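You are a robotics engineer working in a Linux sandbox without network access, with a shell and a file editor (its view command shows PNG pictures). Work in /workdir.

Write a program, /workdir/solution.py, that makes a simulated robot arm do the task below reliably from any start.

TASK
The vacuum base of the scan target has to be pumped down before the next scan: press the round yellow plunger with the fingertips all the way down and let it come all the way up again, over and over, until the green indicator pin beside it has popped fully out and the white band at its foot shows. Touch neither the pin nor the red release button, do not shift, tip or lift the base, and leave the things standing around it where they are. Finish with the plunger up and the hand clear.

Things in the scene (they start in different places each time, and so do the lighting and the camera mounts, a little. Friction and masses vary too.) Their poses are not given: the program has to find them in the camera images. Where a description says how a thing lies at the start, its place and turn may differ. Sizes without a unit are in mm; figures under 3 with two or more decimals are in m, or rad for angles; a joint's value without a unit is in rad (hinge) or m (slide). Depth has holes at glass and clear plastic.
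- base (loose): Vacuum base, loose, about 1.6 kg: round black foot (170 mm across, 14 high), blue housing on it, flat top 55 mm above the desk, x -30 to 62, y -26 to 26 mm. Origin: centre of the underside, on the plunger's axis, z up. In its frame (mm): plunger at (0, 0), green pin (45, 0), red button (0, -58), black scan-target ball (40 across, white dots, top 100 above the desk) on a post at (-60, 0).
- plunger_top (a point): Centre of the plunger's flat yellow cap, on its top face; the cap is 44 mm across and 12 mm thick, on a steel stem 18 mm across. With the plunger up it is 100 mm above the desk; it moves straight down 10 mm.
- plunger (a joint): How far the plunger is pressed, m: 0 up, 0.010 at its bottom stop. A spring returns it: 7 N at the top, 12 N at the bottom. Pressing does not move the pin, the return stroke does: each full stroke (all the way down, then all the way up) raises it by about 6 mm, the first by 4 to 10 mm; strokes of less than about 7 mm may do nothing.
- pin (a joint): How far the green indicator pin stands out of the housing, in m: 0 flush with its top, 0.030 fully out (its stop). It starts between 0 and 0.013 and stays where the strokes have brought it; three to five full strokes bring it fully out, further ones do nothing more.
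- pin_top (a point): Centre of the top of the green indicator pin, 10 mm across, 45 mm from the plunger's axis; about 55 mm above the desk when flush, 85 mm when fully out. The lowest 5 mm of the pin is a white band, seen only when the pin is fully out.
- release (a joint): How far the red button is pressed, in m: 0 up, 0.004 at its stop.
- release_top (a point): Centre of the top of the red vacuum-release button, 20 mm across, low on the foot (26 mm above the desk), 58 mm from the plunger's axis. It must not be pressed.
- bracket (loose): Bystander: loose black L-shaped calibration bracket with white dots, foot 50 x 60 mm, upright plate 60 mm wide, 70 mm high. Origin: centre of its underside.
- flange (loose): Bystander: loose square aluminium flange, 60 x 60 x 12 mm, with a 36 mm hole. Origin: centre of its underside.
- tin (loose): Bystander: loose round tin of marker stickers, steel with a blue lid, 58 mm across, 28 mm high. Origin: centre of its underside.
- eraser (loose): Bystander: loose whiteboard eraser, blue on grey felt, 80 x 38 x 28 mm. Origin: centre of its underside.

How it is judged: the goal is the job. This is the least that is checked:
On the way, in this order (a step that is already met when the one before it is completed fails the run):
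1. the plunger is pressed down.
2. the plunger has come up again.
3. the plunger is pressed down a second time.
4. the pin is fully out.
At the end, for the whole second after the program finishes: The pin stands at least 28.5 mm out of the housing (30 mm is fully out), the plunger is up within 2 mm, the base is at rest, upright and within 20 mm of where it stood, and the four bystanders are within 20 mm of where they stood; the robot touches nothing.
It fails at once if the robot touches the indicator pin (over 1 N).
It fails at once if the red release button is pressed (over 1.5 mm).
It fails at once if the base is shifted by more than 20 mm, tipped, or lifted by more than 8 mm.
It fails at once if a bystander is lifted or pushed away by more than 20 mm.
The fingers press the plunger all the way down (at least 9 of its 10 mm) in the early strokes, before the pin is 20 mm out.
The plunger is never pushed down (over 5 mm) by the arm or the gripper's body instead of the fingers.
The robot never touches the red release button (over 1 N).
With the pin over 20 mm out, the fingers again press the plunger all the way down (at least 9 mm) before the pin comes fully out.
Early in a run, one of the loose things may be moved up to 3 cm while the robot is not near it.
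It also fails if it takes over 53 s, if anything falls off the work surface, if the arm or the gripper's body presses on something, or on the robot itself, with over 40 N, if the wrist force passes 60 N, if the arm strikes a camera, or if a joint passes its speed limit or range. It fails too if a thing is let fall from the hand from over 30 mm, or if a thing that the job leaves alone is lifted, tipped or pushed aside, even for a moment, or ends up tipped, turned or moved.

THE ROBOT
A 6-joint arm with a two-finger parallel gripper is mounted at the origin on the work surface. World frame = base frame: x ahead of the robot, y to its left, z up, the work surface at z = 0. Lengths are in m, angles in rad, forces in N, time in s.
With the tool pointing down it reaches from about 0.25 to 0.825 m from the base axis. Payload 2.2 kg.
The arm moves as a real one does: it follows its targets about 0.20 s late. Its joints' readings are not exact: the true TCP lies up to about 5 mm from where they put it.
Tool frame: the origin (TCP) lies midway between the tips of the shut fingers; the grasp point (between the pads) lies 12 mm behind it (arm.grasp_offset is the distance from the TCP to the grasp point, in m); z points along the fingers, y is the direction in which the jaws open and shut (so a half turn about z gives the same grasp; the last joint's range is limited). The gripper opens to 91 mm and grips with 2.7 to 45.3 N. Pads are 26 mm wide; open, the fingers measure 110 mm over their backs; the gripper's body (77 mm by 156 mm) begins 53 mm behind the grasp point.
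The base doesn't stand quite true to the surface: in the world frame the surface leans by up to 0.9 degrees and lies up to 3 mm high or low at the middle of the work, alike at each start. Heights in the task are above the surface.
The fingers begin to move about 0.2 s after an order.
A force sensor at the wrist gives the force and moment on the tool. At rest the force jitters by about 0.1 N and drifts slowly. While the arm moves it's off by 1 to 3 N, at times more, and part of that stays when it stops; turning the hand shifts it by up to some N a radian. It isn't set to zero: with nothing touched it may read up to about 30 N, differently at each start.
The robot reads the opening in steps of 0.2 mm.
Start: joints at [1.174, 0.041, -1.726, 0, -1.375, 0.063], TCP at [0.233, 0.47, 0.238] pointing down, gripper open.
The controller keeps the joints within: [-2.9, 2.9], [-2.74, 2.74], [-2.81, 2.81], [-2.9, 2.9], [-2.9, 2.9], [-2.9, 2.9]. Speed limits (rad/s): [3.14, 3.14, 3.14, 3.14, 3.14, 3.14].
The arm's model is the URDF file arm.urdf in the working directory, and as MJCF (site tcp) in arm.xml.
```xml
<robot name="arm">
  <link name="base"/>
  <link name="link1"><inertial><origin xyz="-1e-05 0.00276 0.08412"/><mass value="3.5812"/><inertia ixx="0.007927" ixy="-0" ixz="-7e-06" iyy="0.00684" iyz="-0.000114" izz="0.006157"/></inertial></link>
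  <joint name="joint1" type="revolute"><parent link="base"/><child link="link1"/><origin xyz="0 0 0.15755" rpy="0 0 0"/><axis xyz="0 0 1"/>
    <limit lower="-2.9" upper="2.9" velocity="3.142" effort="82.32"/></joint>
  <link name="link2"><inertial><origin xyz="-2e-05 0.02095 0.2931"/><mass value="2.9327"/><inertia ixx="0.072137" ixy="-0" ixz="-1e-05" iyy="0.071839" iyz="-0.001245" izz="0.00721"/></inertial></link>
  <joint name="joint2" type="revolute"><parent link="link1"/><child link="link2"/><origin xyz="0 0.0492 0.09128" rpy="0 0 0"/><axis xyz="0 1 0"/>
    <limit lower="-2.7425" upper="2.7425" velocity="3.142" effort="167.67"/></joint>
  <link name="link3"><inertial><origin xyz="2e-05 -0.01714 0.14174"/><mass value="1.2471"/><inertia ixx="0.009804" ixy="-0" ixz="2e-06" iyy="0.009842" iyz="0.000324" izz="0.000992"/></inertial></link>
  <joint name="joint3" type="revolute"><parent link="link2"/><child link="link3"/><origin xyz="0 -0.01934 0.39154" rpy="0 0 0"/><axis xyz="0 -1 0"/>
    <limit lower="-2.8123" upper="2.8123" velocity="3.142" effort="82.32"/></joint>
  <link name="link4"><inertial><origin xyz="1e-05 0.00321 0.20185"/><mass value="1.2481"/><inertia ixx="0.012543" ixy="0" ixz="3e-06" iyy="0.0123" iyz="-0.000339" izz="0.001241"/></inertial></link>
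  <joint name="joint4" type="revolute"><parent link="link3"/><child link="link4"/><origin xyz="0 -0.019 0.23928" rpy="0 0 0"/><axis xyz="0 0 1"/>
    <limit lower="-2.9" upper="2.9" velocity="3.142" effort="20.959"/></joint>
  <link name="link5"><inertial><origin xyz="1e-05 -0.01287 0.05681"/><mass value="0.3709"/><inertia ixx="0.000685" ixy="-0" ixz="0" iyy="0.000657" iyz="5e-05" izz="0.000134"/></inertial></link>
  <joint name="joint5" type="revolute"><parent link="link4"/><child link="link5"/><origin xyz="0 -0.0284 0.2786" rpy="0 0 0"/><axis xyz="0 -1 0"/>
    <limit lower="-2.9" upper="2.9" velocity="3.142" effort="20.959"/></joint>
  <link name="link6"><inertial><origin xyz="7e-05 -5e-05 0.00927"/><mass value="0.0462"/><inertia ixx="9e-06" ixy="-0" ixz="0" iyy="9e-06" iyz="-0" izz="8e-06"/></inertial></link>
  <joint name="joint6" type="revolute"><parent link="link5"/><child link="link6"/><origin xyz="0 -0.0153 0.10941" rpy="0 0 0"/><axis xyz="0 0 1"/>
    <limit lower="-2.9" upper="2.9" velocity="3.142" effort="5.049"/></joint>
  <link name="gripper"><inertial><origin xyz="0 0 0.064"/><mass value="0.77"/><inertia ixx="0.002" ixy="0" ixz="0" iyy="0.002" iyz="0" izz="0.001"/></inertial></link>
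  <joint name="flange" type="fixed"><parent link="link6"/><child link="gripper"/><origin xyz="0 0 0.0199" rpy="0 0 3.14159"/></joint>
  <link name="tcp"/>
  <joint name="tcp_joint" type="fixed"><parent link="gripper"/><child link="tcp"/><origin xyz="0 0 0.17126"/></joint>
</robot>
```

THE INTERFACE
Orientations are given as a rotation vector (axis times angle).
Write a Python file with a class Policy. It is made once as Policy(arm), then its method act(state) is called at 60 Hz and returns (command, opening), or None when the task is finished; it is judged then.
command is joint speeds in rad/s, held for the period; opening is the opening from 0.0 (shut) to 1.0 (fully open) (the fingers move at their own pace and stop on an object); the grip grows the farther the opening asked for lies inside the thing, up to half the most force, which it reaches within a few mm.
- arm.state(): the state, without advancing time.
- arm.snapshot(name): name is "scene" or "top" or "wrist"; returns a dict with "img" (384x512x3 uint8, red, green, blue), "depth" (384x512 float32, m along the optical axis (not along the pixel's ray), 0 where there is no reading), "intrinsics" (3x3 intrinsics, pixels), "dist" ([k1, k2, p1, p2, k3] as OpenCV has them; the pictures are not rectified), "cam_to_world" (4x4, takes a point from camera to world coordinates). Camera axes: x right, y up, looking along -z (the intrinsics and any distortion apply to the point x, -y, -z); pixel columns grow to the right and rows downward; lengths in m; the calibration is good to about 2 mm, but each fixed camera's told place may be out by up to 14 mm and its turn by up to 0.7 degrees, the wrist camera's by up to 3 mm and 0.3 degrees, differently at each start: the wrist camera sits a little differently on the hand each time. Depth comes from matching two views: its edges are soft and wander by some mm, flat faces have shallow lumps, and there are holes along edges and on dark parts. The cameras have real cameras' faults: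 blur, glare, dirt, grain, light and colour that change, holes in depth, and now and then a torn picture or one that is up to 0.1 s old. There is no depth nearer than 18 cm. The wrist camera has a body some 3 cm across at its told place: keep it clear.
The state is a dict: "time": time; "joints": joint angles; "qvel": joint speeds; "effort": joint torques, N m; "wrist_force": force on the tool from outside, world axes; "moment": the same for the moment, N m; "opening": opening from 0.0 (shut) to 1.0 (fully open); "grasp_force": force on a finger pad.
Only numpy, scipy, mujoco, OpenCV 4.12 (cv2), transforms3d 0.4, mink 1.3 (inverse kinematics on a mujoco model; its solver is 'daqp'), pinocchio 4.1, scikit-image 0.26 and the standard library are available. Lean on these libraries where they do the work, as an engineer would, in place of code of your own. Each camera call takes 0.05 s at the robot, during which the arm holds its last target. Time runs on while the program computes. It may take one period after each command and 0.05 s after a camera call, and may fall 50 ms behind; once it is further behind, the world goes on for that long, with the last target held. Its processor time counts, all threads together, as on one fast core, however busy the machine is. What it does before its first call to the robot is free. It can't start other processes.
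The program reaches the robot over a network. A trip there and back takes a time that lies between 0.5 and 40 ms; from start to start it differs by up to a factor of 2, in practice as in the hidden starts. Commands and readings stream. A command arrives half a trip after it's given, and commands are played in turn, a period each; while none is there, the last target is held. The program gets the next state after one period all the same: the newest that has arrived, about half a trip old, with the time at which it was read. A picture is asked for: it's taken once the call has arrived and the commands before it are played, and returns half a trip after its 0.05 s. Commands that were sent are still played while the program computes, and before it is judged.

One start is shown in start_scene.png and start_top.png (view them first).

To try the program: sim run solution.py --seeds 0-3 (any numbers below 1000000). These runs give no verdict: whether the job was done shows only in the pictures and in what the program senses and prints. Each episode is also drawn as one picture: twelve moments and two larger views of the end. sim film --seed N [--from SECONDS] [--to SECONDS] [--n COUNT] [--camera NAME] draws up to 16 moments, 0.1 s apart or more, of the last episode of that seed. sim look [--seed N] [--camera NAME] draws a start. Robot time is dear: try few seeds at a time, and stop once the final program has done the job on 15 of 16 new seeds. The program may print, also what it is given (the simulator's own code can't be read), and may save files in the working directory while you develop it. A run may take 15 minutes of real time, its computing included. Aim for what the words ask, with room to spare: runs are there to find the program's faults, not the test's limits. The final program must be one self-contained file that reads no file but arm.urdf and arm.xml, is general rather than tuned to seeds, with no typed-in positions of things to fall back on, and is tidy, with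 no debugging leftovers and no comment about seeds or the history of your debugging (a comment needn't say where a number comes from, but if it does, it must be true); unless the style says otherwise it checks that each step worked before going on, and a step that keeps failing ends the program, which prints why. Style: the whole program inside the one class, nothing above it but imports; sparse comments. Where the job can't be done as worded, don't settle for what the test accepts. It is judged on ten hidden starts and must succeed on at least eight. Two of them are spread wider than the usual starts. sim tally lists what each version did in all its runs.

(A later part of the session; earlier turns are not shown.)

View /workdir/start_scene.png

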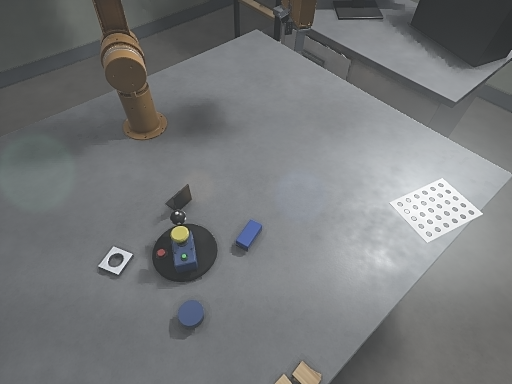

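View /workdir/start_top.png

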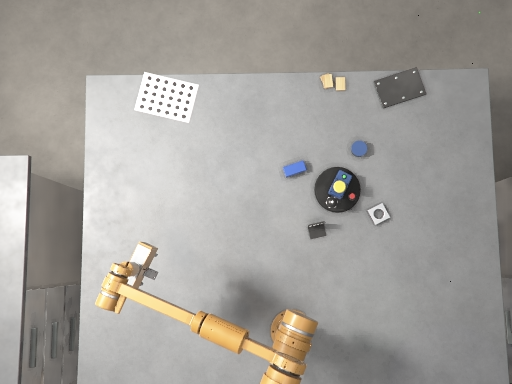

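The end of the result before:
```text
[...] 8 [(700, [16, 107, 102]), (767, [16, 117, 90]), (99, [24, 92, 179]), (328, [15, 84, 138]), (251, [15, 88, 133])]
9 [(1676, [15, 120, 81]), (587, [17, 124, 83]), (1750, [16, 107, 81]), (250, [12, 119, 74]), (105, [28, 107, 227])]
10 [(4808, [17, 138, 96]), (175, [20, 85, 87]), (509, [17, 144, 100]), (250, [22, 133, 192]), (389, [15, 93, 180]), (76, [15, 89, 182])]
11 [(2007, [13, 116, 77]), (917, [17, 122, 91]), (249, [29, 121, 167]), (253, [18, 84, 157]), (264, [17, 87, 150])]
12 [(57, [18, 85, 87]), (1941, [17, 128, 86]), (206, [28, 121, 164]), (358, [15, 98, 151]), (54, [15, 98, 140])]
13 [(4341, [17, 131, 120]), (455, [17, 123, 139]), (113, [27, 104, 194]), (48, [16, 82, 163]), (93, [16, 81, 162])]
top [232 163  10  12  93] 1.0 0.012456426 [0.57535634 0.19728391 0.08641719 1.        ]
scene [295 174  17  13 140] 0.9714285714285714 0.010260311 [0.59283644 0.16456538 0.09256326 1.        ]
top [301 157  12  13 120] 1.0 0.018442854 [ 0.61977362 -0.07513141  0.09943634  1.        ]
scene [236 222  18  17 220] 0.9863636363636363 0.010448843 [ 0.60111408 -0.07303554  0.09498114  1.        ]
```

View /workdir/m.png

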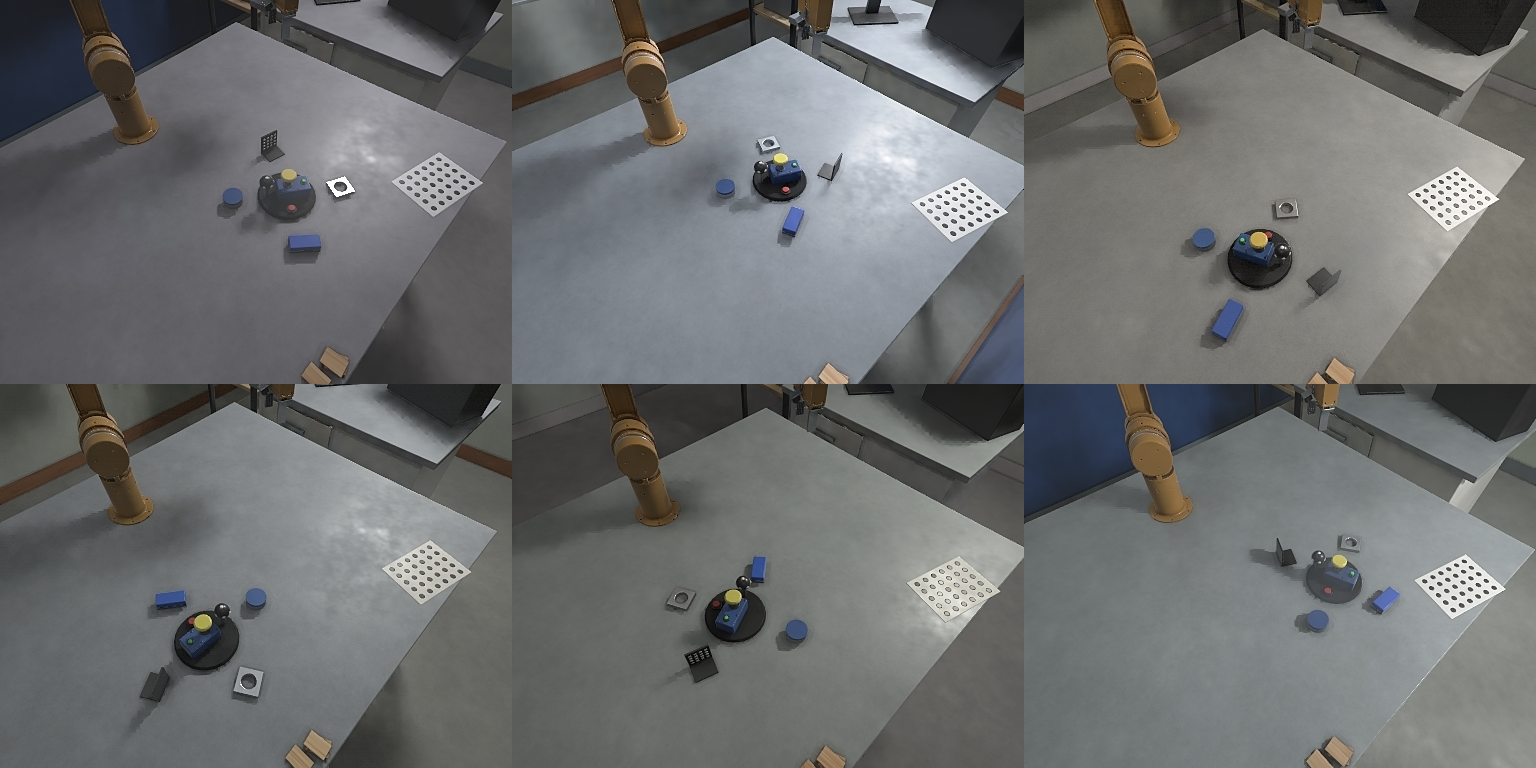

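```bash
cd /workdir; cat > core.py <<'E'
import cv2
import mink
import mujoco
import numpy as np
from scipy.spatial.transform import Rotation, Slerp


class Policy:
    DT = 1 / 60
    CAP_HEIGHT, CAP_RADIUS, CAP_THICKNESS = 0.100, 0.022, 0.012
    def __init__(self, arm):
        self.arm = arm
        model = mujoco.MjModel.from_xml_path("arm.xml")
        self.config = mink.Configuration(model)
        self.task = mink.FrameTask("tcp", "site", position_cost=1.0, orientation_cost=0.3)
        self.limits = [mink.ConfigurationLimit(model, min_distance_from_limits=0.05)]
        self.state = self.target = None
        self.steps = self.job()

    def act(self, state):
        self.state = state
        if self.target is None:
            self.target = np.array(state["joints"], float)
        goal = next(self.steps, None)
        if goal is None:
            return None
        speed = np.clip((goal - self.target) / self.DT, -2.4, 2.4)
        self.target = self.target + speed * self.DT
        return speed, 0.0

    def fk(self, q):
        self.config.update(q)
        pose = self.config.get_transform_frame_to_world("tcp", "site")
        return pose.translation().copy(), pose.rotation().as_matrix()

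    def ik(self, pos, rot, q, rounds=1):
        self.config.update(q)
        self.task.set_target(mink.SE3.from_rotation_and_translation(mink.SO3.from_matrix(rot), pos))
        for _ in range(rounds):
            step = mink.solve_ik(self.config, [self.task], 1.0, "daqp", damping=1e-6, limits=self.limits)
            size = np.abs(step).max()
            self.config.integrate_inplace(step / max(1.0, size / 0.3), 1.0)
            if size < 1e-4:
                break
        return self.config.q.copy()

    @staticmethod
    def down(yaw):
        c, s = np.cos(yaw), np.sin(yaw)
        return np.array([[c, s, 0], [s, -c, 0], [0, 0, -1.0]])

    def hold(self, seconds):
        for _ in range(round(seconds / self.DT)):
            yield self.target

    def glide(self, goal, least=0.5):
        start = self.target
        n = round(max(least, 1.2 * np.abs(goal - start).max()) / self.DT)
        for s in np.arange(1, n + 1) / n:
            yield start + (goal - start) * s**3 * (10 - 15 * s + 6 * s * s)

    def pose(self, pos, yaw):
        q = self.target.copy()
        q[0] = np.arctan2(pos[1], pos[0])
        q[5] = np.clip((q[0] - yaw + np.pi) % (2*np.pi) - np.pi, -2.8, 2.8)
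        return self.ik(pos, self.down(yaw), q, 30)

    def look(self, name):
        view = self.arm.snapshot(name)
        self.log.append((name, self.state['time'], self.tag, dict(view)))
        img = cv2.GaussianBlur(view["img"], (3, 3), 0).astype(np.float32)
        grey = np.median(img[::8, ::8].reshape(-1, 3), axis=0)
        view["rgb"] = img * (grey.mean() / grey)
        view["hsv"] = cv2.cvtColor(view["rgb"] / 255, cv2.COLOR_RGB2HSV) if 0 else cv2.cvtColor((view["rgb"] / 255).astype(np.float32), cv2.COLOR_RGB2HSV)
        return view

    @staticmethod
    def rays(view, pixels):
        flat = cv2.undistortPoints(np.asarray(pixels, float).reshape(-1, 1, 2), view["intrinsics"], np.asarray(view["dist"]))[:, 0]
        return np.c_[flat[:, 0], -flat[:, 1], -np.ones(len(flat))] @ view["cam_to_world"][:3, :3].T

    def on_level(self, view, pixel, z):
        eye, ray = view["cam_to_world"][:3, 3], self.rays(view, pixel)[0]
        return eye + ray * (z - eye[2]) / ray[2]

    def blobs(self, view, low, high, least):
        mask = cv2.inRange(view["hsv"], low, high)
        n, labels, stats, centres = cv2.connectedComponentsWithStats(mask)
        return [(labels == k, centres[k], stats[k, 4]) for k in np.argsort(-stats[:, 4])[:10] if k and stats[k, 4] >= least]

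    def find_cap(self, view):
        eye = view["cam_to_world"][:3, 3]
        for mask, centre, area in self.blobs(view, (43, .25, .2), (75, 1, 2), 40):
            v, u = np.nonzero(cv2.erode(mask.astype(np.uint8), np.ones((3, 3))) & (view["depth"] > 0))
            if len(u) < 10: continue
            z = np.median(eye[2] + self.rays(view, np.c_[u, v])[:, 2] * view["depth"][v, u])
            p = self.on_level(view, centre, 0.094)
            ratio = area / (np.pi * (self.CAP_RADIUS * view["intrinsics"][0, 0] / np.median(view["depth"][v, u])) ** 2)
            print('cap', p, z, ratio)
            if abs(z - .1) < .05 and .5 < ratio < 1.8:
                return np.r_[p[:2], z]

    def job(self):
        import pickle, time
        np.set_printoptions(precision=4, suppress=True)
        self.log = []; self.tag = 'start'; F = []
        try:
            cap = self.find_cap(self.look('top')); self.find_cap(self.look('scene'))
            az = np.arctan2(cap[1], cap[0])
            yield from self.glide(self.pose(np.r_[cap[:2] - .04*np.array([np.cos(az), np.sin(az)]), .22], az))
            yield from self.hold(.5)
            self.tag = 'survey'
            view = self.look('wrist'); cap = self.find_cap(view)
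            red = self.blobs(view, (0, .4, .15), (15, 1, 2), 30) + self.blobs(view, (340, .4, .15), (360, 1, 2), 30)
            red = max(red, key=lambda b: b[2])
            r = self.on_level(view, red[1], .026) - cap; print('red', r, np.hypot(*r[:2]))
            yaw = np.arctan2(r[1], r[0])
            q = self.pose(cap + [0, 0, .03], yaw); print(q, self.fk(q))
            yield from self.glide(q)
            yield from self.hold(.5)
            self.tag = 'hover0'
            cap = self.find_cap(self.look('wrist'))
            R = self.fk(self.target)[1]
            for k in range(5):
                yield from self.glide(self.ik(cap + [0, 0, .008], R, self.target, 9), .6)
                yield from self.hold(.3)
                f0 = self.state['wrist_force'][2]
                z = cap[2] + .008
                def rec(): F.append(np.r_[self.state['time'], k, z, self.fk(self.state['joints'])[0], self.state['wrist_force'] , f0])
                while self.state['wrist_force'][2] - f0 < 16 and z > cap[2] - .022:
                    z -= self.DT * (.008 if k < 3 else .012)
                    rec()
                    yield self.ik(np.r_[cap[:2], z], R, self.target)
                for g in self.hold(.5): rec(); yield g
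                for g in self.glide(self.ik(cap + [0, 0, .03], R, self.target, 9), 1.): rec(); yield g
                for g in self.hold(.5): rec(); yield g
                self.tag = 'hover%d' % (k+1)
                self.find_cap(self.look('wrist'))
                q0 = self.target
                Rt = Rotation.from_rotvec(R[:, 1] * -.4).as_matrix() @ R
                yield from self.glide(self.ik(cap + [0, 0, .03] + R[:,0]*.04, Rt, self.target, 20), .8)
                yield from self.hold(.4)
                self.tag = 'tilt%d' % (k+1)
                self.look('wrist')
                yield from self.glide(q0)
        finally:
            pickle.dump((self.log, np.array(F)), open('d/r%.3f.pkl' % cap[0], 'wb'))
E
python3 - <<'E'
import sys; sys.path.insert(0,'/workdir')
import os; os.chdir('/workdir')
from core import *
import time
p=Policy(None); p.target=np.array([1.174, 0.041, -1.726, 0, -1.375, 0.063])
print(p.fk(p.target), np.arctan2(.8961,.4438))
for yaw in (0,1,2,3,-2):
  t=time.time(); q=p.pose(np.array([.6,.1,.13]),yaw); print(time.time()-t,q.round(2),p.fk(q)[0],p.fk(q)[1][:,0])
E
```

```text
(array([0.23274618, 0.4704758 , 0.2385117 ]), array([[ 4.43763186e-01,  8.96144079e-01, -1.57425358e-04],
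       [ 8.96144000e-01, -4.43763213e-01, -3.75697146e-04],
       [-4.06538355e-04,  2.56447718e-05, -9.99999917e-01]])) 1.1109501306099219
0.0015916824340820312 [ 0.22  0.33 -1.62 -0.   -1.2   0.22] [0.6  0.1  0.13] [ 1.00000000e+00 -7.54802215e-13  4.15140324e-12]
0.0004696846008300781 [ 0.22  0.33 -1.62 -0.   -1.2  -0.78] [0.6  0.1  0.13] [5.40302306e-01 8.41470985e-01 1.74458157e-12]
0.0004699230194091797 [ 0.22  0.33 -1.62 -0.   -1.2  -1.78] [0.6  0.1  0.13] [-4.16146837e-01  9.09297427e-01 -2.26586928e-12]
0.00034880638122558594 [ 0.22  0.33 -1.62 -0.   -1.2  -2.78] [0.6  0.1  0.13] [-9.89992497e-01  1.41120008e-01 -3.29768139e-12]
0.00035500526428222656 [ 0.22  0.33 -1.62 -0.   -1.2   2.22] [0.6  0.1  0.13] [-4.16146837e-01 -9.09297427e-01 -1.18891599e-12]
```

```bash
cd /workdir; sim run core.py --seeds 1-2; ls d pics
```

```text
seed 1: ran (41.68 s)
  peaks (forces smoothed over 0.04 s; joint_speed as a share of its limit): {'wrist_N': 25.06, 'joint_speed': 0.45}
  printed:
    cap [0.5764 0.1967 0.094 ] 0.08940301970262388 0.9584959568779181
    cap [0.5932 0.1635 0.094 ] 0.09284068786783256 0.8339856842173768
    cap [0.5881 0.1744 0.094 ] 0.10205098376263094 0.9396611461307235
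    red [ 0.0555 -0.0113 -0.0761] 0.05662591055779518
    [ 0.3418  0.336  -1.6018 -0.     -1.2037  0.5423] (array([0.5881, 0.1744, 0.1321]), array([[ 0.98  , -0.1991,  0.    ],
           [-0.1991, -0.98  ,  0.    ],
           [ 0.    , -0.    , -1.    ]]))
    cap [0.5914 0.1734 0.094 ] 0.1015616073796465 0.7389923831913207
    cap [0.5921 0.1725 0.094 ] 0.10144763001805936 0.6695634833259696
    cap [0.5921 0.1725 0.094 ] 0.10150086876705205 0.6736669398852475
    cap [0.5921 0.1725 0.094 ] 0.10148424935991684 0.6717889917422818
    cap [0.5921 0.1725 0.094 ] 0.10149936196036105 0.6702986680207595
    cap [0.5921 0.1725 0.094 ] 0.10148687887125682 0.6721795492842522
seed 2: ran (43.78 s, 0.05 s of it while the program computed)
  peaks (forces smoothed over 0.04 s; joint_speed as a share of its limit): {'wrist_N': 25.7, 'joint_speed': 0.5}
  printed:
    cap [ 0.6218 -0.075   0.094 ] 0.1014165652510215 1.087469095616033
    cap [ 0.5997 -0.0721  0.094 ] 0.0963557721167454 0.9672048635975303
    cap [ 0.6034 -0.0773  0.094 ] 0.09942909730062763 0.979861285376956
    red [-0.0551 -0.0164 -0.0734] 0.057457506466302787
    [-0.0734  0.3264 -1.6195 -0.     -1.1958  2.7779] (array([ 0.6034, -0.0773,  0.1294]), array([[-0.9582, -0.2862,  0.    ],
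           [-0.2862,  0.9582, -0.    ],
           [-0.    , -0.    , -1.    ]]))
    cap [ 0.6037 -0.0776  0.094 ] 0.0994100451532833 0.6011107074946683
    cap [ 0.6037 -0.0765  0.094 ] 0.09931843214520919 0.6401573246717465
    cap [ 0.6038 -0.0766  0.094 ] 0.09931694125868941 0.6368762255768766
    cap [ 0.6038 -0.0766  0.094 ] 0.09932711852320886 0.6364897331154252
    cap [ 0.6038 -0.0766  0.094 ] 0.09934393197293251 0.6358841080135446
    cap [ 0.6038 -0.0766  0.094 ] 0.09934294935244051 0.6349270592487755
seed 1 drawn, picture: /workdir/pics/film_4_1.png
seed 2 drawn, picture: /workdir/pics/film_4_2.png
2 run
d:
p1799221657044.pkl
p1799221657046.pkl
r0.591.pkl
r0.604.pkl

pics:
film_4_1.png
film_4_2.png
look_1.png
look_10.png
look_11.png
look_12.png
look_13.png
look_2.png
look_3.png
look_4.png
look_5.png
look_6.png
look_7.png
look_8.png
look_9.png
```

```bash
cd /workdir; cat > show.py <<'E'
import pickle,cv2,numpy as np,sys
log,F=pickle.load(open(sys.argv[1],'rb'))
I=[cv2.putText(v['img'][...,::-1].copy(),t,(5,20),0,.7,(0,255,255)) for n,_,t,v in log if n=='wrist']
while len(I)%4: I.append(I[0]*0)
cv2.imwrite(sys.argv[2],np.vstack([np.hstack(I[k:k+4]) for k in range(0,len(I),4)]))
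E
python3 show.py d/r0.591.pkl m.png; python3 show.py d/r0.604.pkl m2.png; python3 -c "
import pickle,numpy as np
np.set_printoptions(precision=2,suppress=True,linewidth=150)
log,F=pickle.load(open('d/r0.591.pkl','rb'))
for k in (0,3):
  f=F[F[:,1]==k]
  for r in f[::5]: print('%.2f cmd %.2f  xyz %s F %s'%(r[0],r[2]*1e3,r[3:6]*1e3,r[6:9]-f[0,6:9]))
"; python3 -c "import matplotlib"
```

View /workdir/m.png

View /workdir/m2.png

View /workdir/pics/film_4_1.png

```text
3.67 cmd 109.43  xyz [592.57 173.86 111.42] F [0. 0. 0.]
3.75 cmd 108.76  xyz [592.38 173.8  111.09] F [ 0.43 -0.06  0.07]
3.83 cmd 108.09  xyz [592.26 173.75 110.75] F [ 0.06 -0.03  0.02]
3.92 cmd 107.43  xyz [592.15 173.71 110.18] F [-0.13  0.14  0.12]
4.00 cmd 106.76  xyz [592.04 173.68 109.48] F [-0.02  0.03  0.14]
4.08 cmd 106.09  xyz [591.97 173.65 108.76] F [-0.   -0.12  0.32]
4.17 cmd 105.43  xyz [591.93 173.64 108.06] F [-0.13 -0.08  0.09]
4.25 cmd 104.76  xyz [591.92 173.63 107.37] F [ 0.02 -0.35  0.07]
4.33 cmd 104.09  xyz [591.91 173.63 106.7 ] F [ 0.01 -0.12  0.33]
4.42 cmd 103.43  xyz [591.9  173.63 106.02] F [ 0.11 -0.24  0.41]
4.50 cmd 102.76  xyz [591.9  173.63 105.36] F [ 0.08 -0.05  0.55]
4.58 cmd 102.09  xyz [591.9  173.63 104.69] F [ 0.12 -0.22  0.43]
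4.67 cmd 101.43  xyz [591.9  173.63 104.02] F [ 0.03 -0.4   0.17]
4.75 cmd 100.76  xyz [591.9  173.63 103.35] F [0.15 0.04 0.38]
4.83 cmd 100.09  xyz [591.9  173.62 102.69] F [ 0.04 -0.11  0.43]
4.92 cmd 99.43  xyz [591.9  173.63 102.02] F [ 0.12 -0.15  0.18]
5.00 cmd 98.76  xyz [591.9  173.62 101.35] F [-0.12 -0.48  0.47]
5.08 cmd 98.09  xyz [591.9  173.62 100.69] F [-0.12  0.07  0.36]
5.17 cmd 97.43  xyz [591.92 173.63 100.25] F [-0.82 -0.06  4.01]
5.25 cmd 96.76  xyz [591.97 173.61 100.23] F [-2.76  0.41  6.34]
5.33 cmd 96.09  xyz [591.99 173.62 100.02] F [-3.76  0.25  6.74]
5.42 cmd 95.43  xyz [592.   173.62  99.59] F [-3.92 -0.02  7.1 ]
5.50 cmd 94.76  xyz [591.97 173.62  98.77] F [-3.45  0.05  7.37]
5.58 cmd 94.09  xyz [591.97 173.62  98.16] F [-3.69  0.36  7.79]
5.67 cmd 93.43  xyz [591.96 173.62  97.57] F [-4.02  0.12  8.07]
5.75 cmd 92.76  xyz [591.96 173.63  96.98] F [-3.96  0.58  8.18]
5.83 cmd 92.09  xyz [591.96 173.63  96.36] F [-4.13  0.17  8.55]
5.92 cmd 91.43  xyz [591.96 173.63  95.75] F [-4.44  0.21  8.62]
6.00 cmd 90.76  xyz [591.95 173.63  95.13] F [-4.91  0.03  9.1 ]
6.08 cmd 90.09  xyz [591.95 173.63  94.5 ] F [-4.34  0.19  9.41]
6.17 cmd 89.43  xyz [591.95 173.63  93.94] F [-4.86  0.15  9.67]
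6.25 cmd 88.76  xyz [591.95 173.63  93.37] F [-5.07  0.57 10.24]
6.33 cmd 88.09  xyz [591.94 173.64  92.76] F [-5.42  0.6  10.15]
6.42 cmd 87.43  xyz [591.94 173.63  92.16] F [-5.36  0.39 10.72]
6.50 cmd 86.76  xyz [591.94 173.64  91.57] F [-5.4   0.22 10.89]
6.58 cmd 86.09  xyz [591.94 173.64  90.98] F [-5.66  0.32 11.3 ]
6.67 cmd 85.43  xyz [591.93 173.64  90.35] F [-5.78  0.27 11.78]
6.75 cmd 84.76  xyz [591.95 173.65  90.13] F [-6.62  0.41 15.66]
6.83 cmd 84.63  xyz [591.96 173.65  90.11] F [-7.76  0.05 18.  ]
6.92 cmd 84.63  xyz [591.98 173.66  90.1 ] F [-8.78 -0.07 19.89]
7.00 cmd 84.63  xyz [591.98 173.66  90.09] F [-8.82 -0.08 20.66]
7.08 cmd 84.63  xyz [592.01 173.67  90.08] F [-9.87 -0.46 21.85]
7.17 cmd 84.63  xyz [592.01 173.66  90.08] F [-9.95 -0.61 21.62]
7.25 cmd 84.63  xyz [592.01 173.66  90.08] F [-10.11  -0.5   21.66]
7.33 cmd 84.63  xyz [592.01 173.66  90.08] F [-9.97 -0.43 21.54]
7.42 cmd 84.63  xyz [592.01 173.66  90.08] F [-10.13  -0.57  21.52]
7.50 cmd 84.63  xyz [592.01 173.66  90.08] F [-10.    -0.38  21.75]
7.58 cmd 84.63  xyz [592.01 173.66  90.08] F [-10.03  -0.62  21.67]
7.67 cmd 84.63  xyz [592.01 173.66  90.08] F [-9.97 -0.54 21.64]
7.75 cmd 84.63  xyz [591.88 173.62  90.19] F [-3.51  0.87 11.18]
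7.83 cmd 84.63  xyz [591.76 173.57  92.19] F [2.06 3.22 9.94]
7.92 cmd 84.63  xyz [591.31 173.31  96.87] F [2.35 0.65 3.51]
8.00 cmd 84.63  xyz [588.93 172.35 101.93] F [-0.7  -0.02  0.24]
8.08 cmd 84.63  xyz [588.62 172.25 109.19] F [-0.35 -0.07  0.36]
8.17 cmd 84.63  xyz [590.01 172.73 117.56] F [ 0.32 -0.43  0.32]
8.25 cmd 84.63  xyz [591.09 173.11 124.22] F [-0.45 -0.09  0.39]
8.33 cmd 84.63  xyz [591.57 173.28 128.32] F [-0.07 -0.33  0.49]
8.42 cmd 84.63  xyz [591.7  173.33 130.35] F [ 0.09 -0.17  0.64]
8.50 cmd 84.63  xyz [591.7  173.33 131.24] F [ 0.25 -0.12  0.27]
8.58 cmd 84.63  xyz [591.72 173.33 131.66] F [-0.05 -0.06  0.15]
8.67 cmd 84.63  xyz [591.77 173.35 131.92] F [-0.21 -0.03  0.22]
8.75 cmd 84.63  xyz [591.82 173.37 132.1 ] F [ 0.09 -0.19  0.29]
27.42 cmd 109.36  xyz [592.1  173.64 111.38] F [0. 0. 0.]
27.50 cmd 108.36  xyz [592.07 173.64 111.01] F [-0.24 -0.03  0.08]
27.58 cmd 107.36  xyz [592.08 173.65 110.59] F [-0.15  0.09  0.09]
27.67 cmd 106.36  xyz [592.04 173.63 109.84] F [ 0.04 -0.18  0.28]
27.75 cmd 105.36  xyz [591.98 173.6  108.87] F [-0.16  0.13  0.17]
27.83 cmd 104.36  xyz [591.94 173.58 107.85] F [0.09 0.08 0.21]
27.92 cmd 103.36  xyz [591.92 173.57 106.83] F [-0.22  0.02 -0.03]
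28.00 cmd 102.36  xyz [591.92 173.57 105.83] F [-0.04 -0.16  0.16]
28.08 cmd 101.36  xyz [591.92 173.57 104.83] F [0.18 0.06 0.16]
28.17 cmd 100.36  xyz [591.92 173.57 103.84] F [0.01 0.19 0.04]
28.25 cmd 99.36  xyz [591.92 173.57 102.84] F [ 0.   -0.19 -0.02]
28.33 cmd 98.36  xyz [591.92 173.57 101.84] F [ 0.36 -0.35 -0.07]
28.42 cmd 97.36  xyz [591.92 173.57 100.84] F [ 0.08 -0.21  0.08]
28.50 cmd 96.36  xyz [591.95 173.57 100.13] F [-0.78 -0.11  4.24]
28.58 cmd 95.36  xyz [591.99 173.57  99.88] F [-2.75 -0.84  6.04]
28.67 cmd 94.36  xyz [591.99 173.58  99.35] F [-3.54 -0.96  6.89]
28.75 cmd 93.36  xyz [591.98 173.58  98.29] F [-3.26 -0.65  7.5 ]
28.83 cmd 92.36  xyz [591.98 173.58  97.39] F [-3.45 -0.5   7.75]
28.92 cmd 91.36  xyz [591.97 173.58  96.51] F [-3.86 -0.68  8.3 ]
29.00 cmd 90.36  xyz [591.97 173.58  95.59] F [-3.75 -0.4   8.81]
29.08 cmd 89.36  xyz [591.96 173.58  94.68] F [-4.02 -0.68  9.01]
29.17 cmd 88.36  xyz [591.96 173.58  93.74] F [-4.38 -0.31  9.58]
29.25 cmd 87.36  xyz [591.96 173.59  92.87] F [-4.81 -0.37  9.87]
29.33 cmd 86.36  xyz [591.95 173.59  91.97] F [-5.11 -0.79 10.33]
29.42 cmd 85.36  xyz [591.95 173.59  91.07] F [-5.21 -0.28 10.85]
29.50 cmd 84.36  xyz [591.95 173.6   90.16] F [-5.48 -0.34 11.29]
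29.58 cmd 84.16  xyz [591.97 173.6   90.11] F [-7.07 -0.81 17.9 ]
29.67 cmd 84.16  xyz [592.   173.61  90.08] F [-8.68 -1.   21.2 ]
29.75 cmd 84.16  xyz [592.   173.61  90.07] F [-8.86 -1.14 22.3 ]
29.83 cmd 84.16  xyz [592.03 173.62  90.07] F [-10.25  -1.41  22.97]
29.92 cmd 84.16  xyz [592.03 173.62  90.07] F [-10.07  -1.59  23.22]
30.00 cmd 84.16  xyz [592.03 173.62  90.07] F [-10.09  -1.45  22.89]
30.08 cmd 84.16  xyz [592.03 173.62  90.07] F [-10.31  -1.45  23.06]
30.17 cmd 84.16  xyz [592.03 173.62  90.07] F [-10.04  -1.55  23.  ]
30.25 cmd 84.16  xyz [592.03 173.62  90.07] F [-10.22  -1.47  23.08]
30.33 cmd 84.16  xyz [592.03 173.62  90.07] F [-10.35  -1.57  23.03]
30.42 cmd 84.16  xyz [592.03 173.62  90.07] F [-10.16  -1.45  22.95]
30.50 cmd 84.16  xyz [591.9  173.58  90.17] F [-3.76  0.14 11.22]
30.58 cmd 84.16  xyz [591.77 173.53  91.96] F [3.03 2.03 9.74]
30.67 cmd 84.16  xyz [591.36 173.34  96.53] F [3.06 1.55 3.44]
30.75 cmd 84.16  xyz [588.96 172.5  101.75] F [-1.23 -0.28 -0.67]
30.83 cmd 84.16  xyz [588.57 172.36 109.04] F [-0.41 -0.71 -0.14]
30.92 cmd 84.16  xyz [589.93 172.84 117.42] F [ 0.7  -0.49 -0.07]
31.00 cmd 84.16  xyz [591.03 173.23 124.13] F [ 0.09 -0.51  0.36]
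31.08 cmd 84.16  xyz [591.51 173.4  128.27] F [0.35 0.09 0.01]
31.17 cmd 84.16  xyz [591.64 173.44 130.32] F [-0.11  0.04  0.16]
31.25 cmd 84.16  xyz [591.65 173.45 131.21] F [0.05 0.16 0.1 ]
31.33 cmd 84.16  xyz [591.67 173.46 131.64] F [-0.08 -0.01 -0.24]
31.42 cmd 84.16  xyz [591.72 173.47 131.9 ] F [ 0.11 -0.09  0.17]
31.50 cmd 84.16  xyz [591.77 173.49 132.08] F [-0.28 -0.19  0.2 ]
Traceback (most recent call last):
  File "<string>", line 1, in <module>
    import matplotlib
ModuleNotFoundError: No module named 'matplotlib'
```

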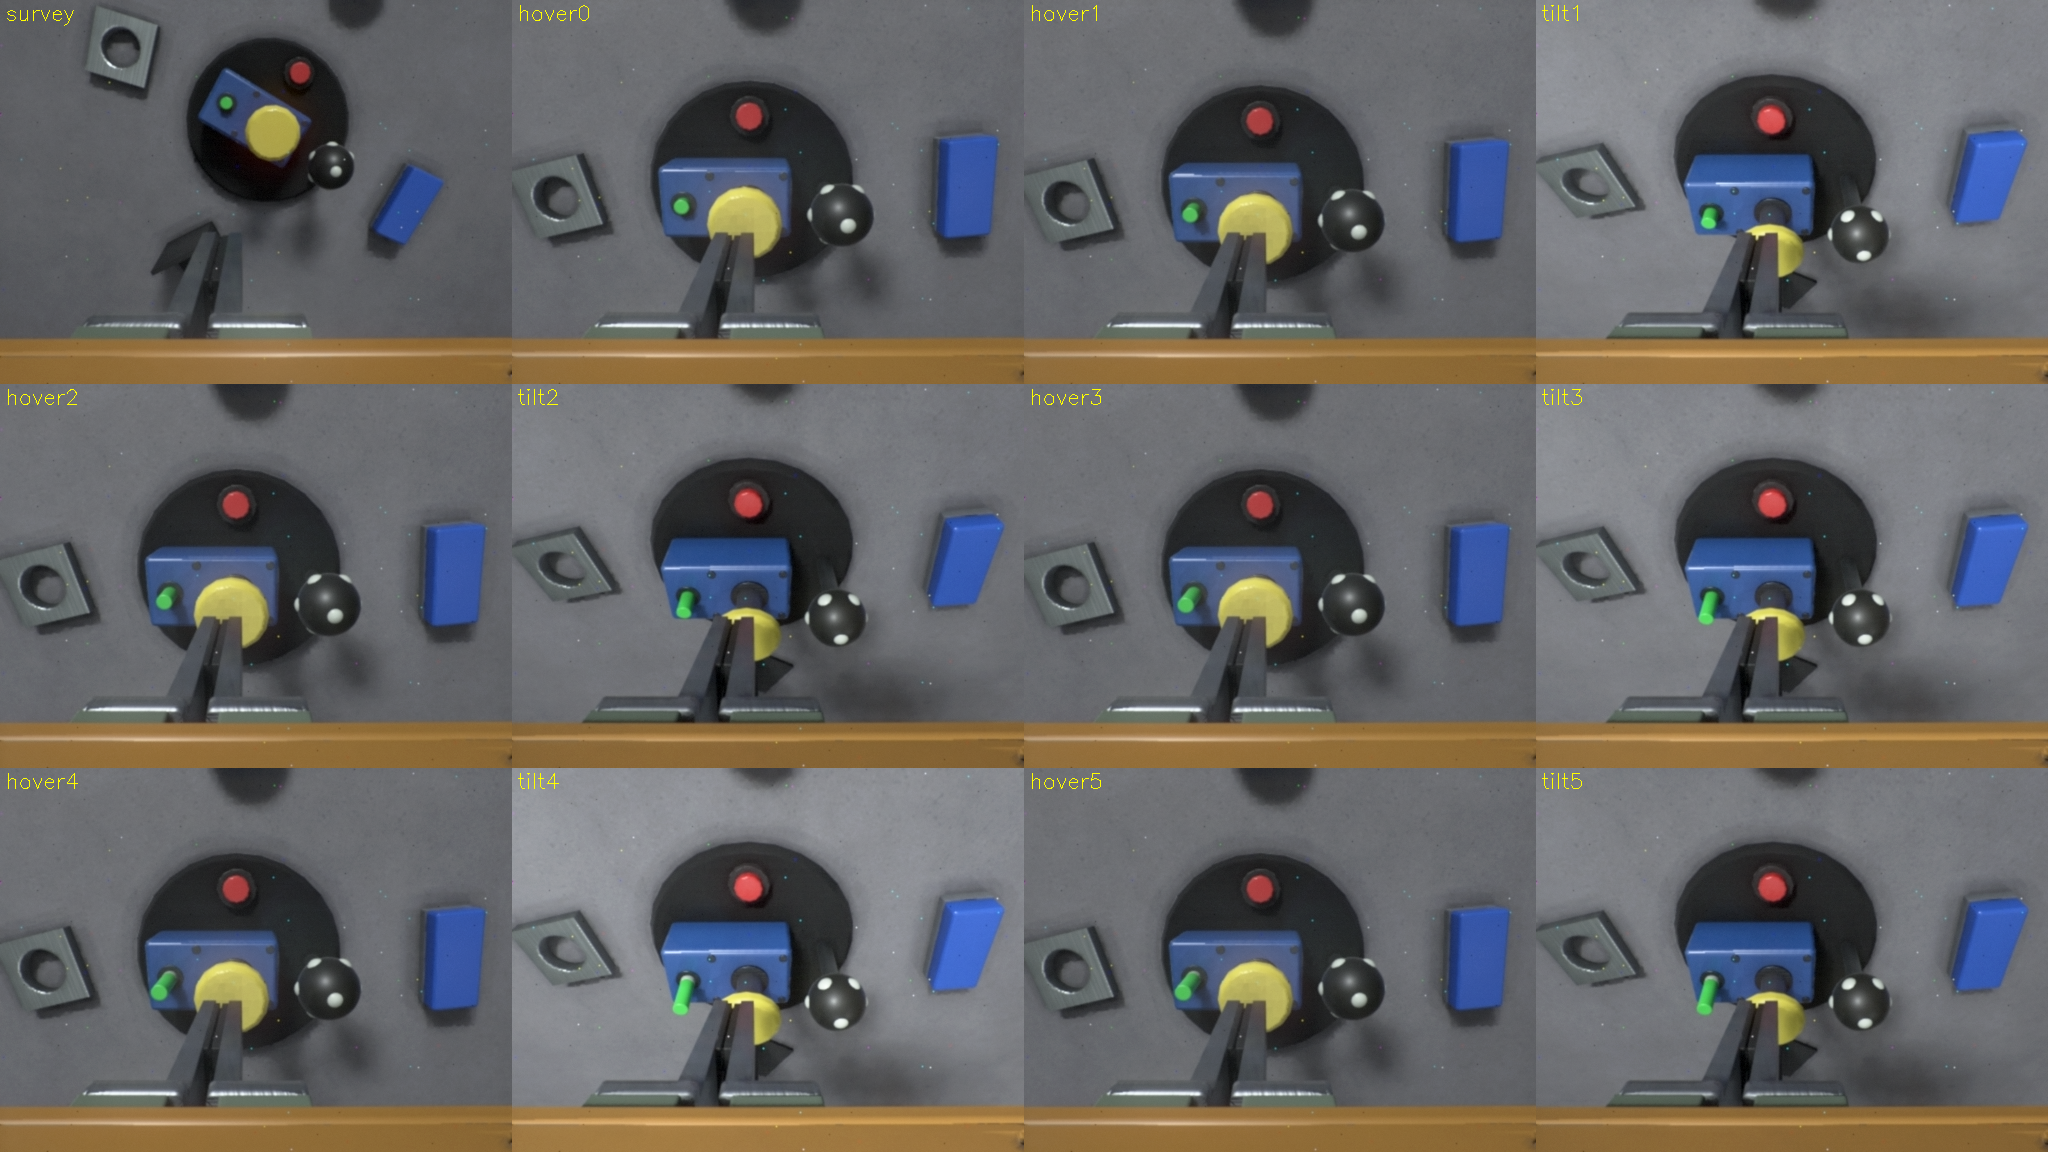

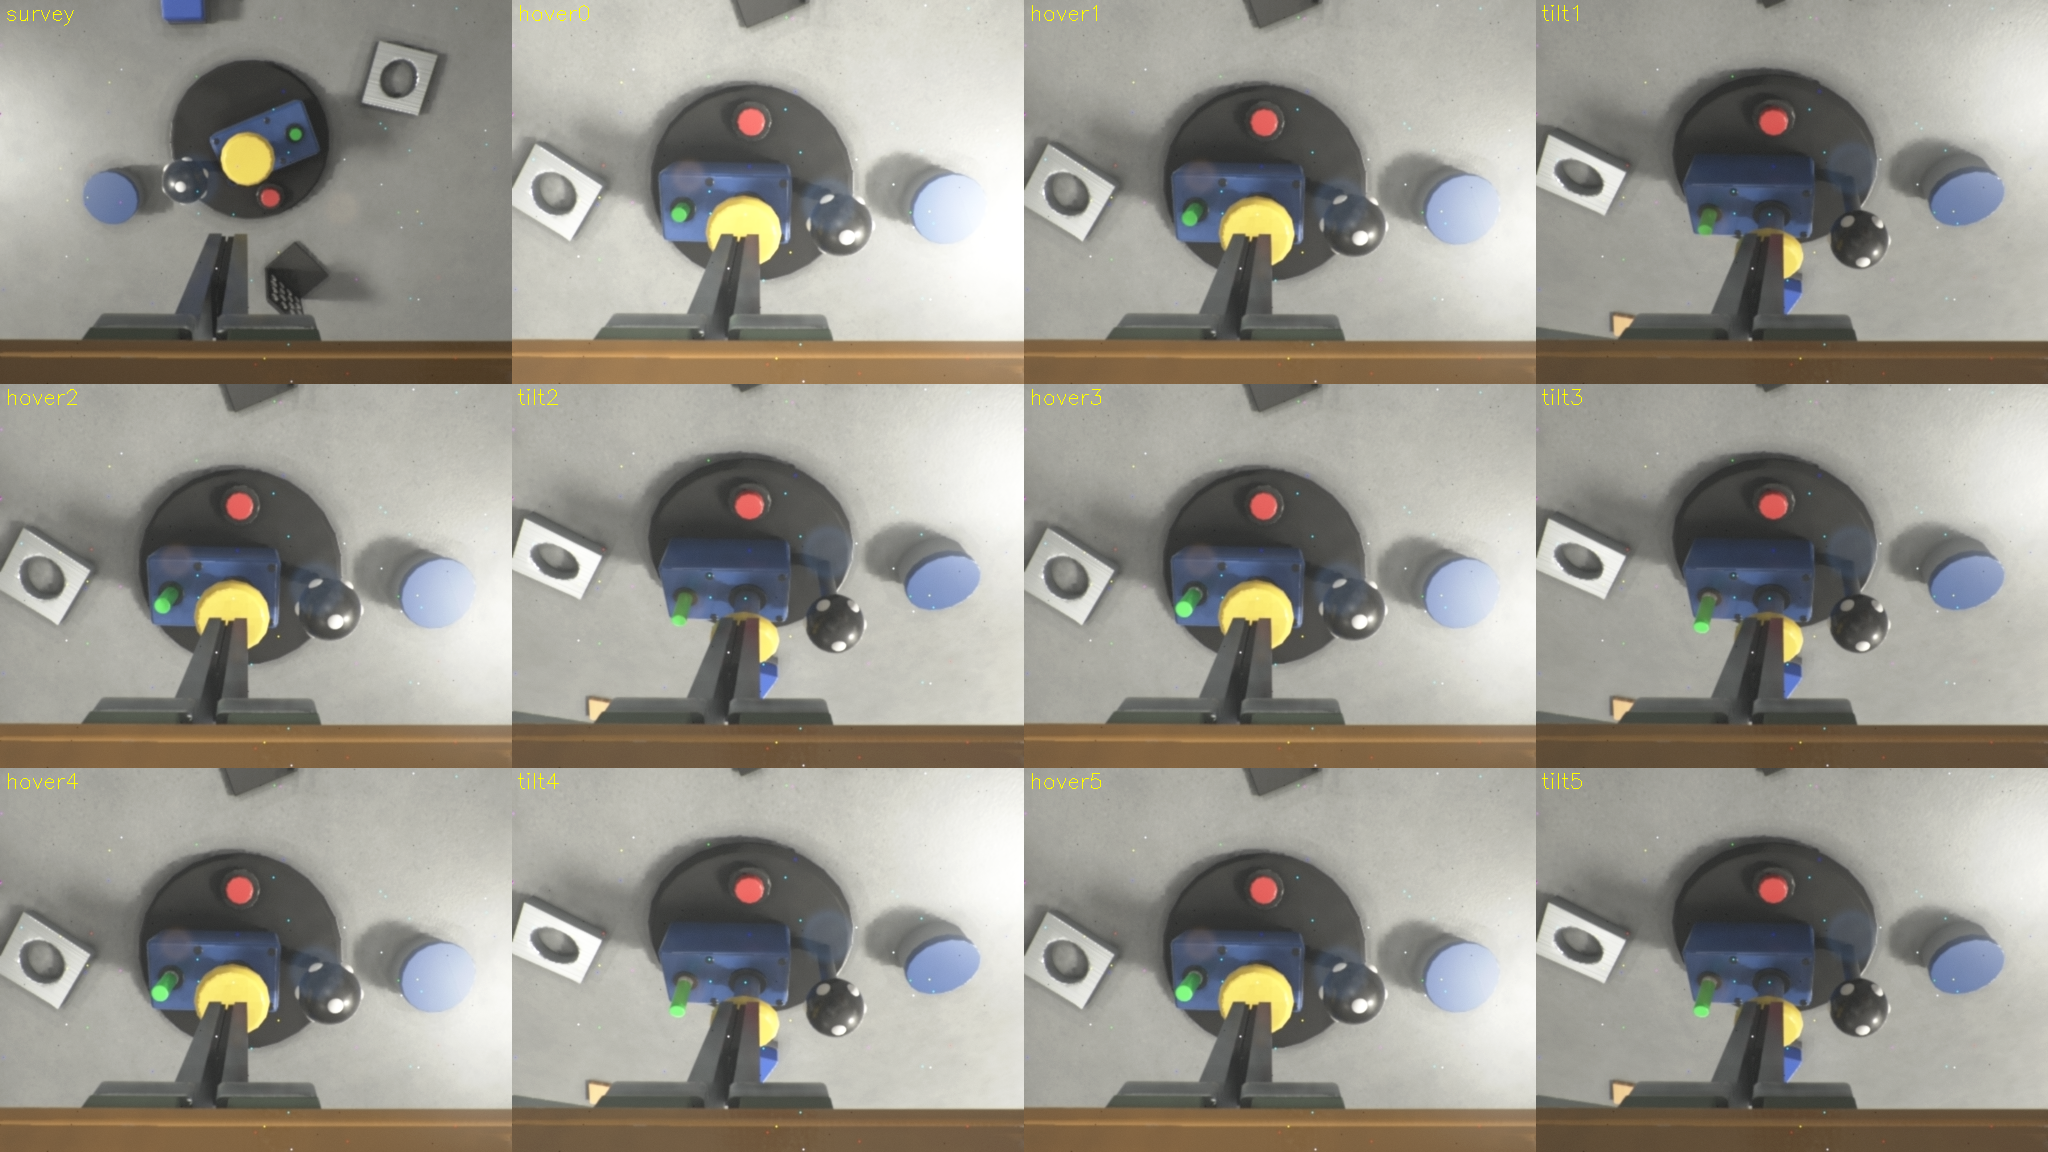

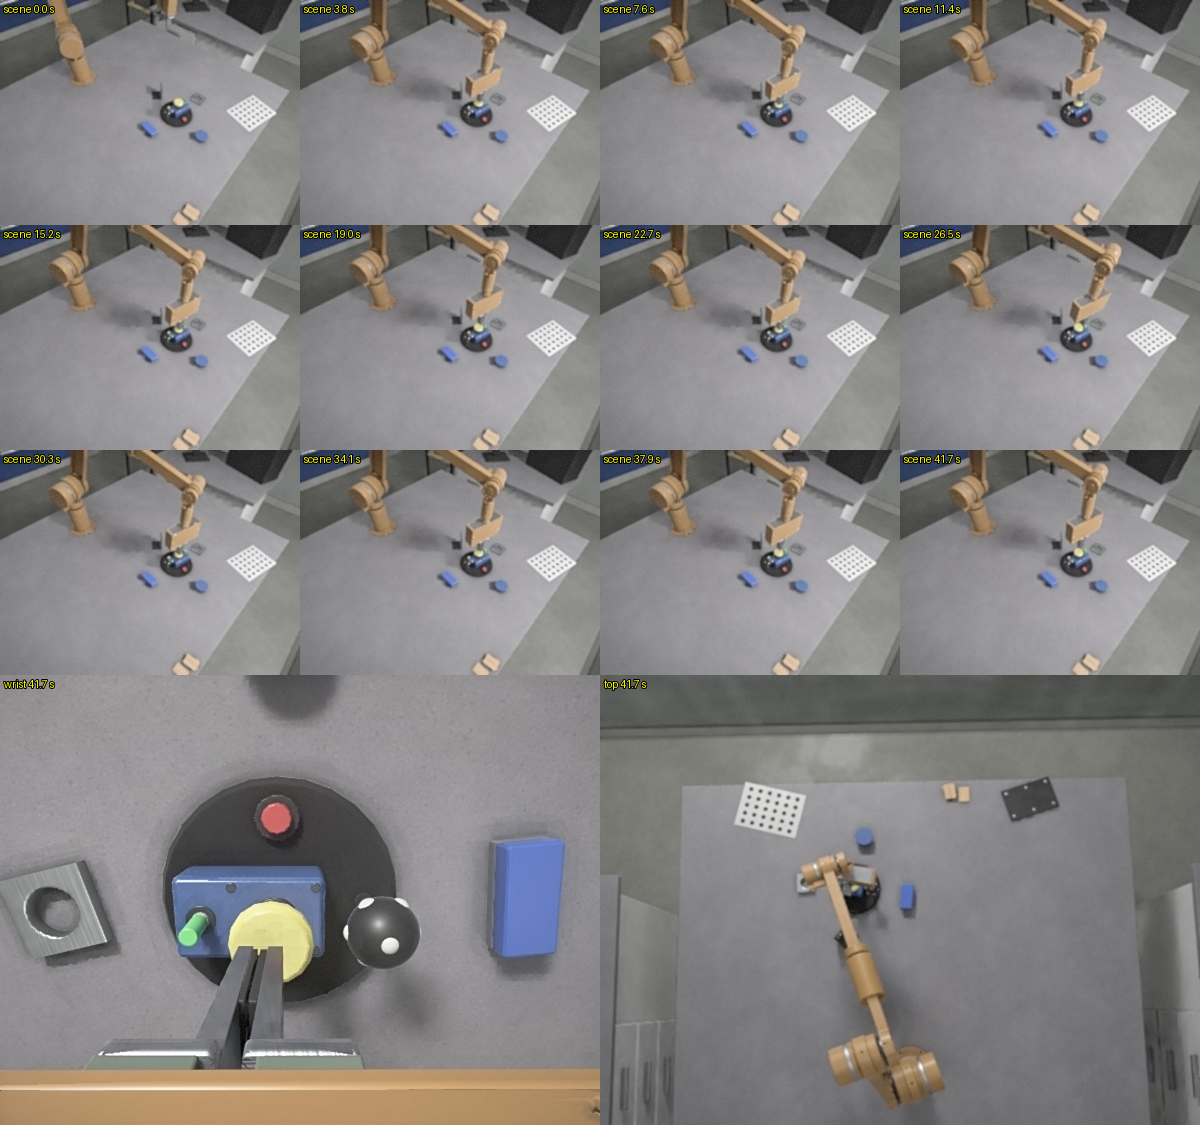

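```bash
cd /workdir; python3 -c "
import pickle,cv2,numpy as np
R=[]
for f in ('d/r0.591.pkl','d/r0.604.pkl'):
  log,F=pickle.load(open(f,'rb'))
  for key in ('hover','tilt'):
    R.append(np.hstack([cv2.resize(v['img'][185:260,140:200,::-1],None,fx=5,fy=5,interpolation=cv2.INTER_CUBIC) for n,_,t,v in log if t.startswith(key) and t!='hover0']))
cv2.imwrite('m.png',np.vstack(R))"
```

View /workdir/m.png

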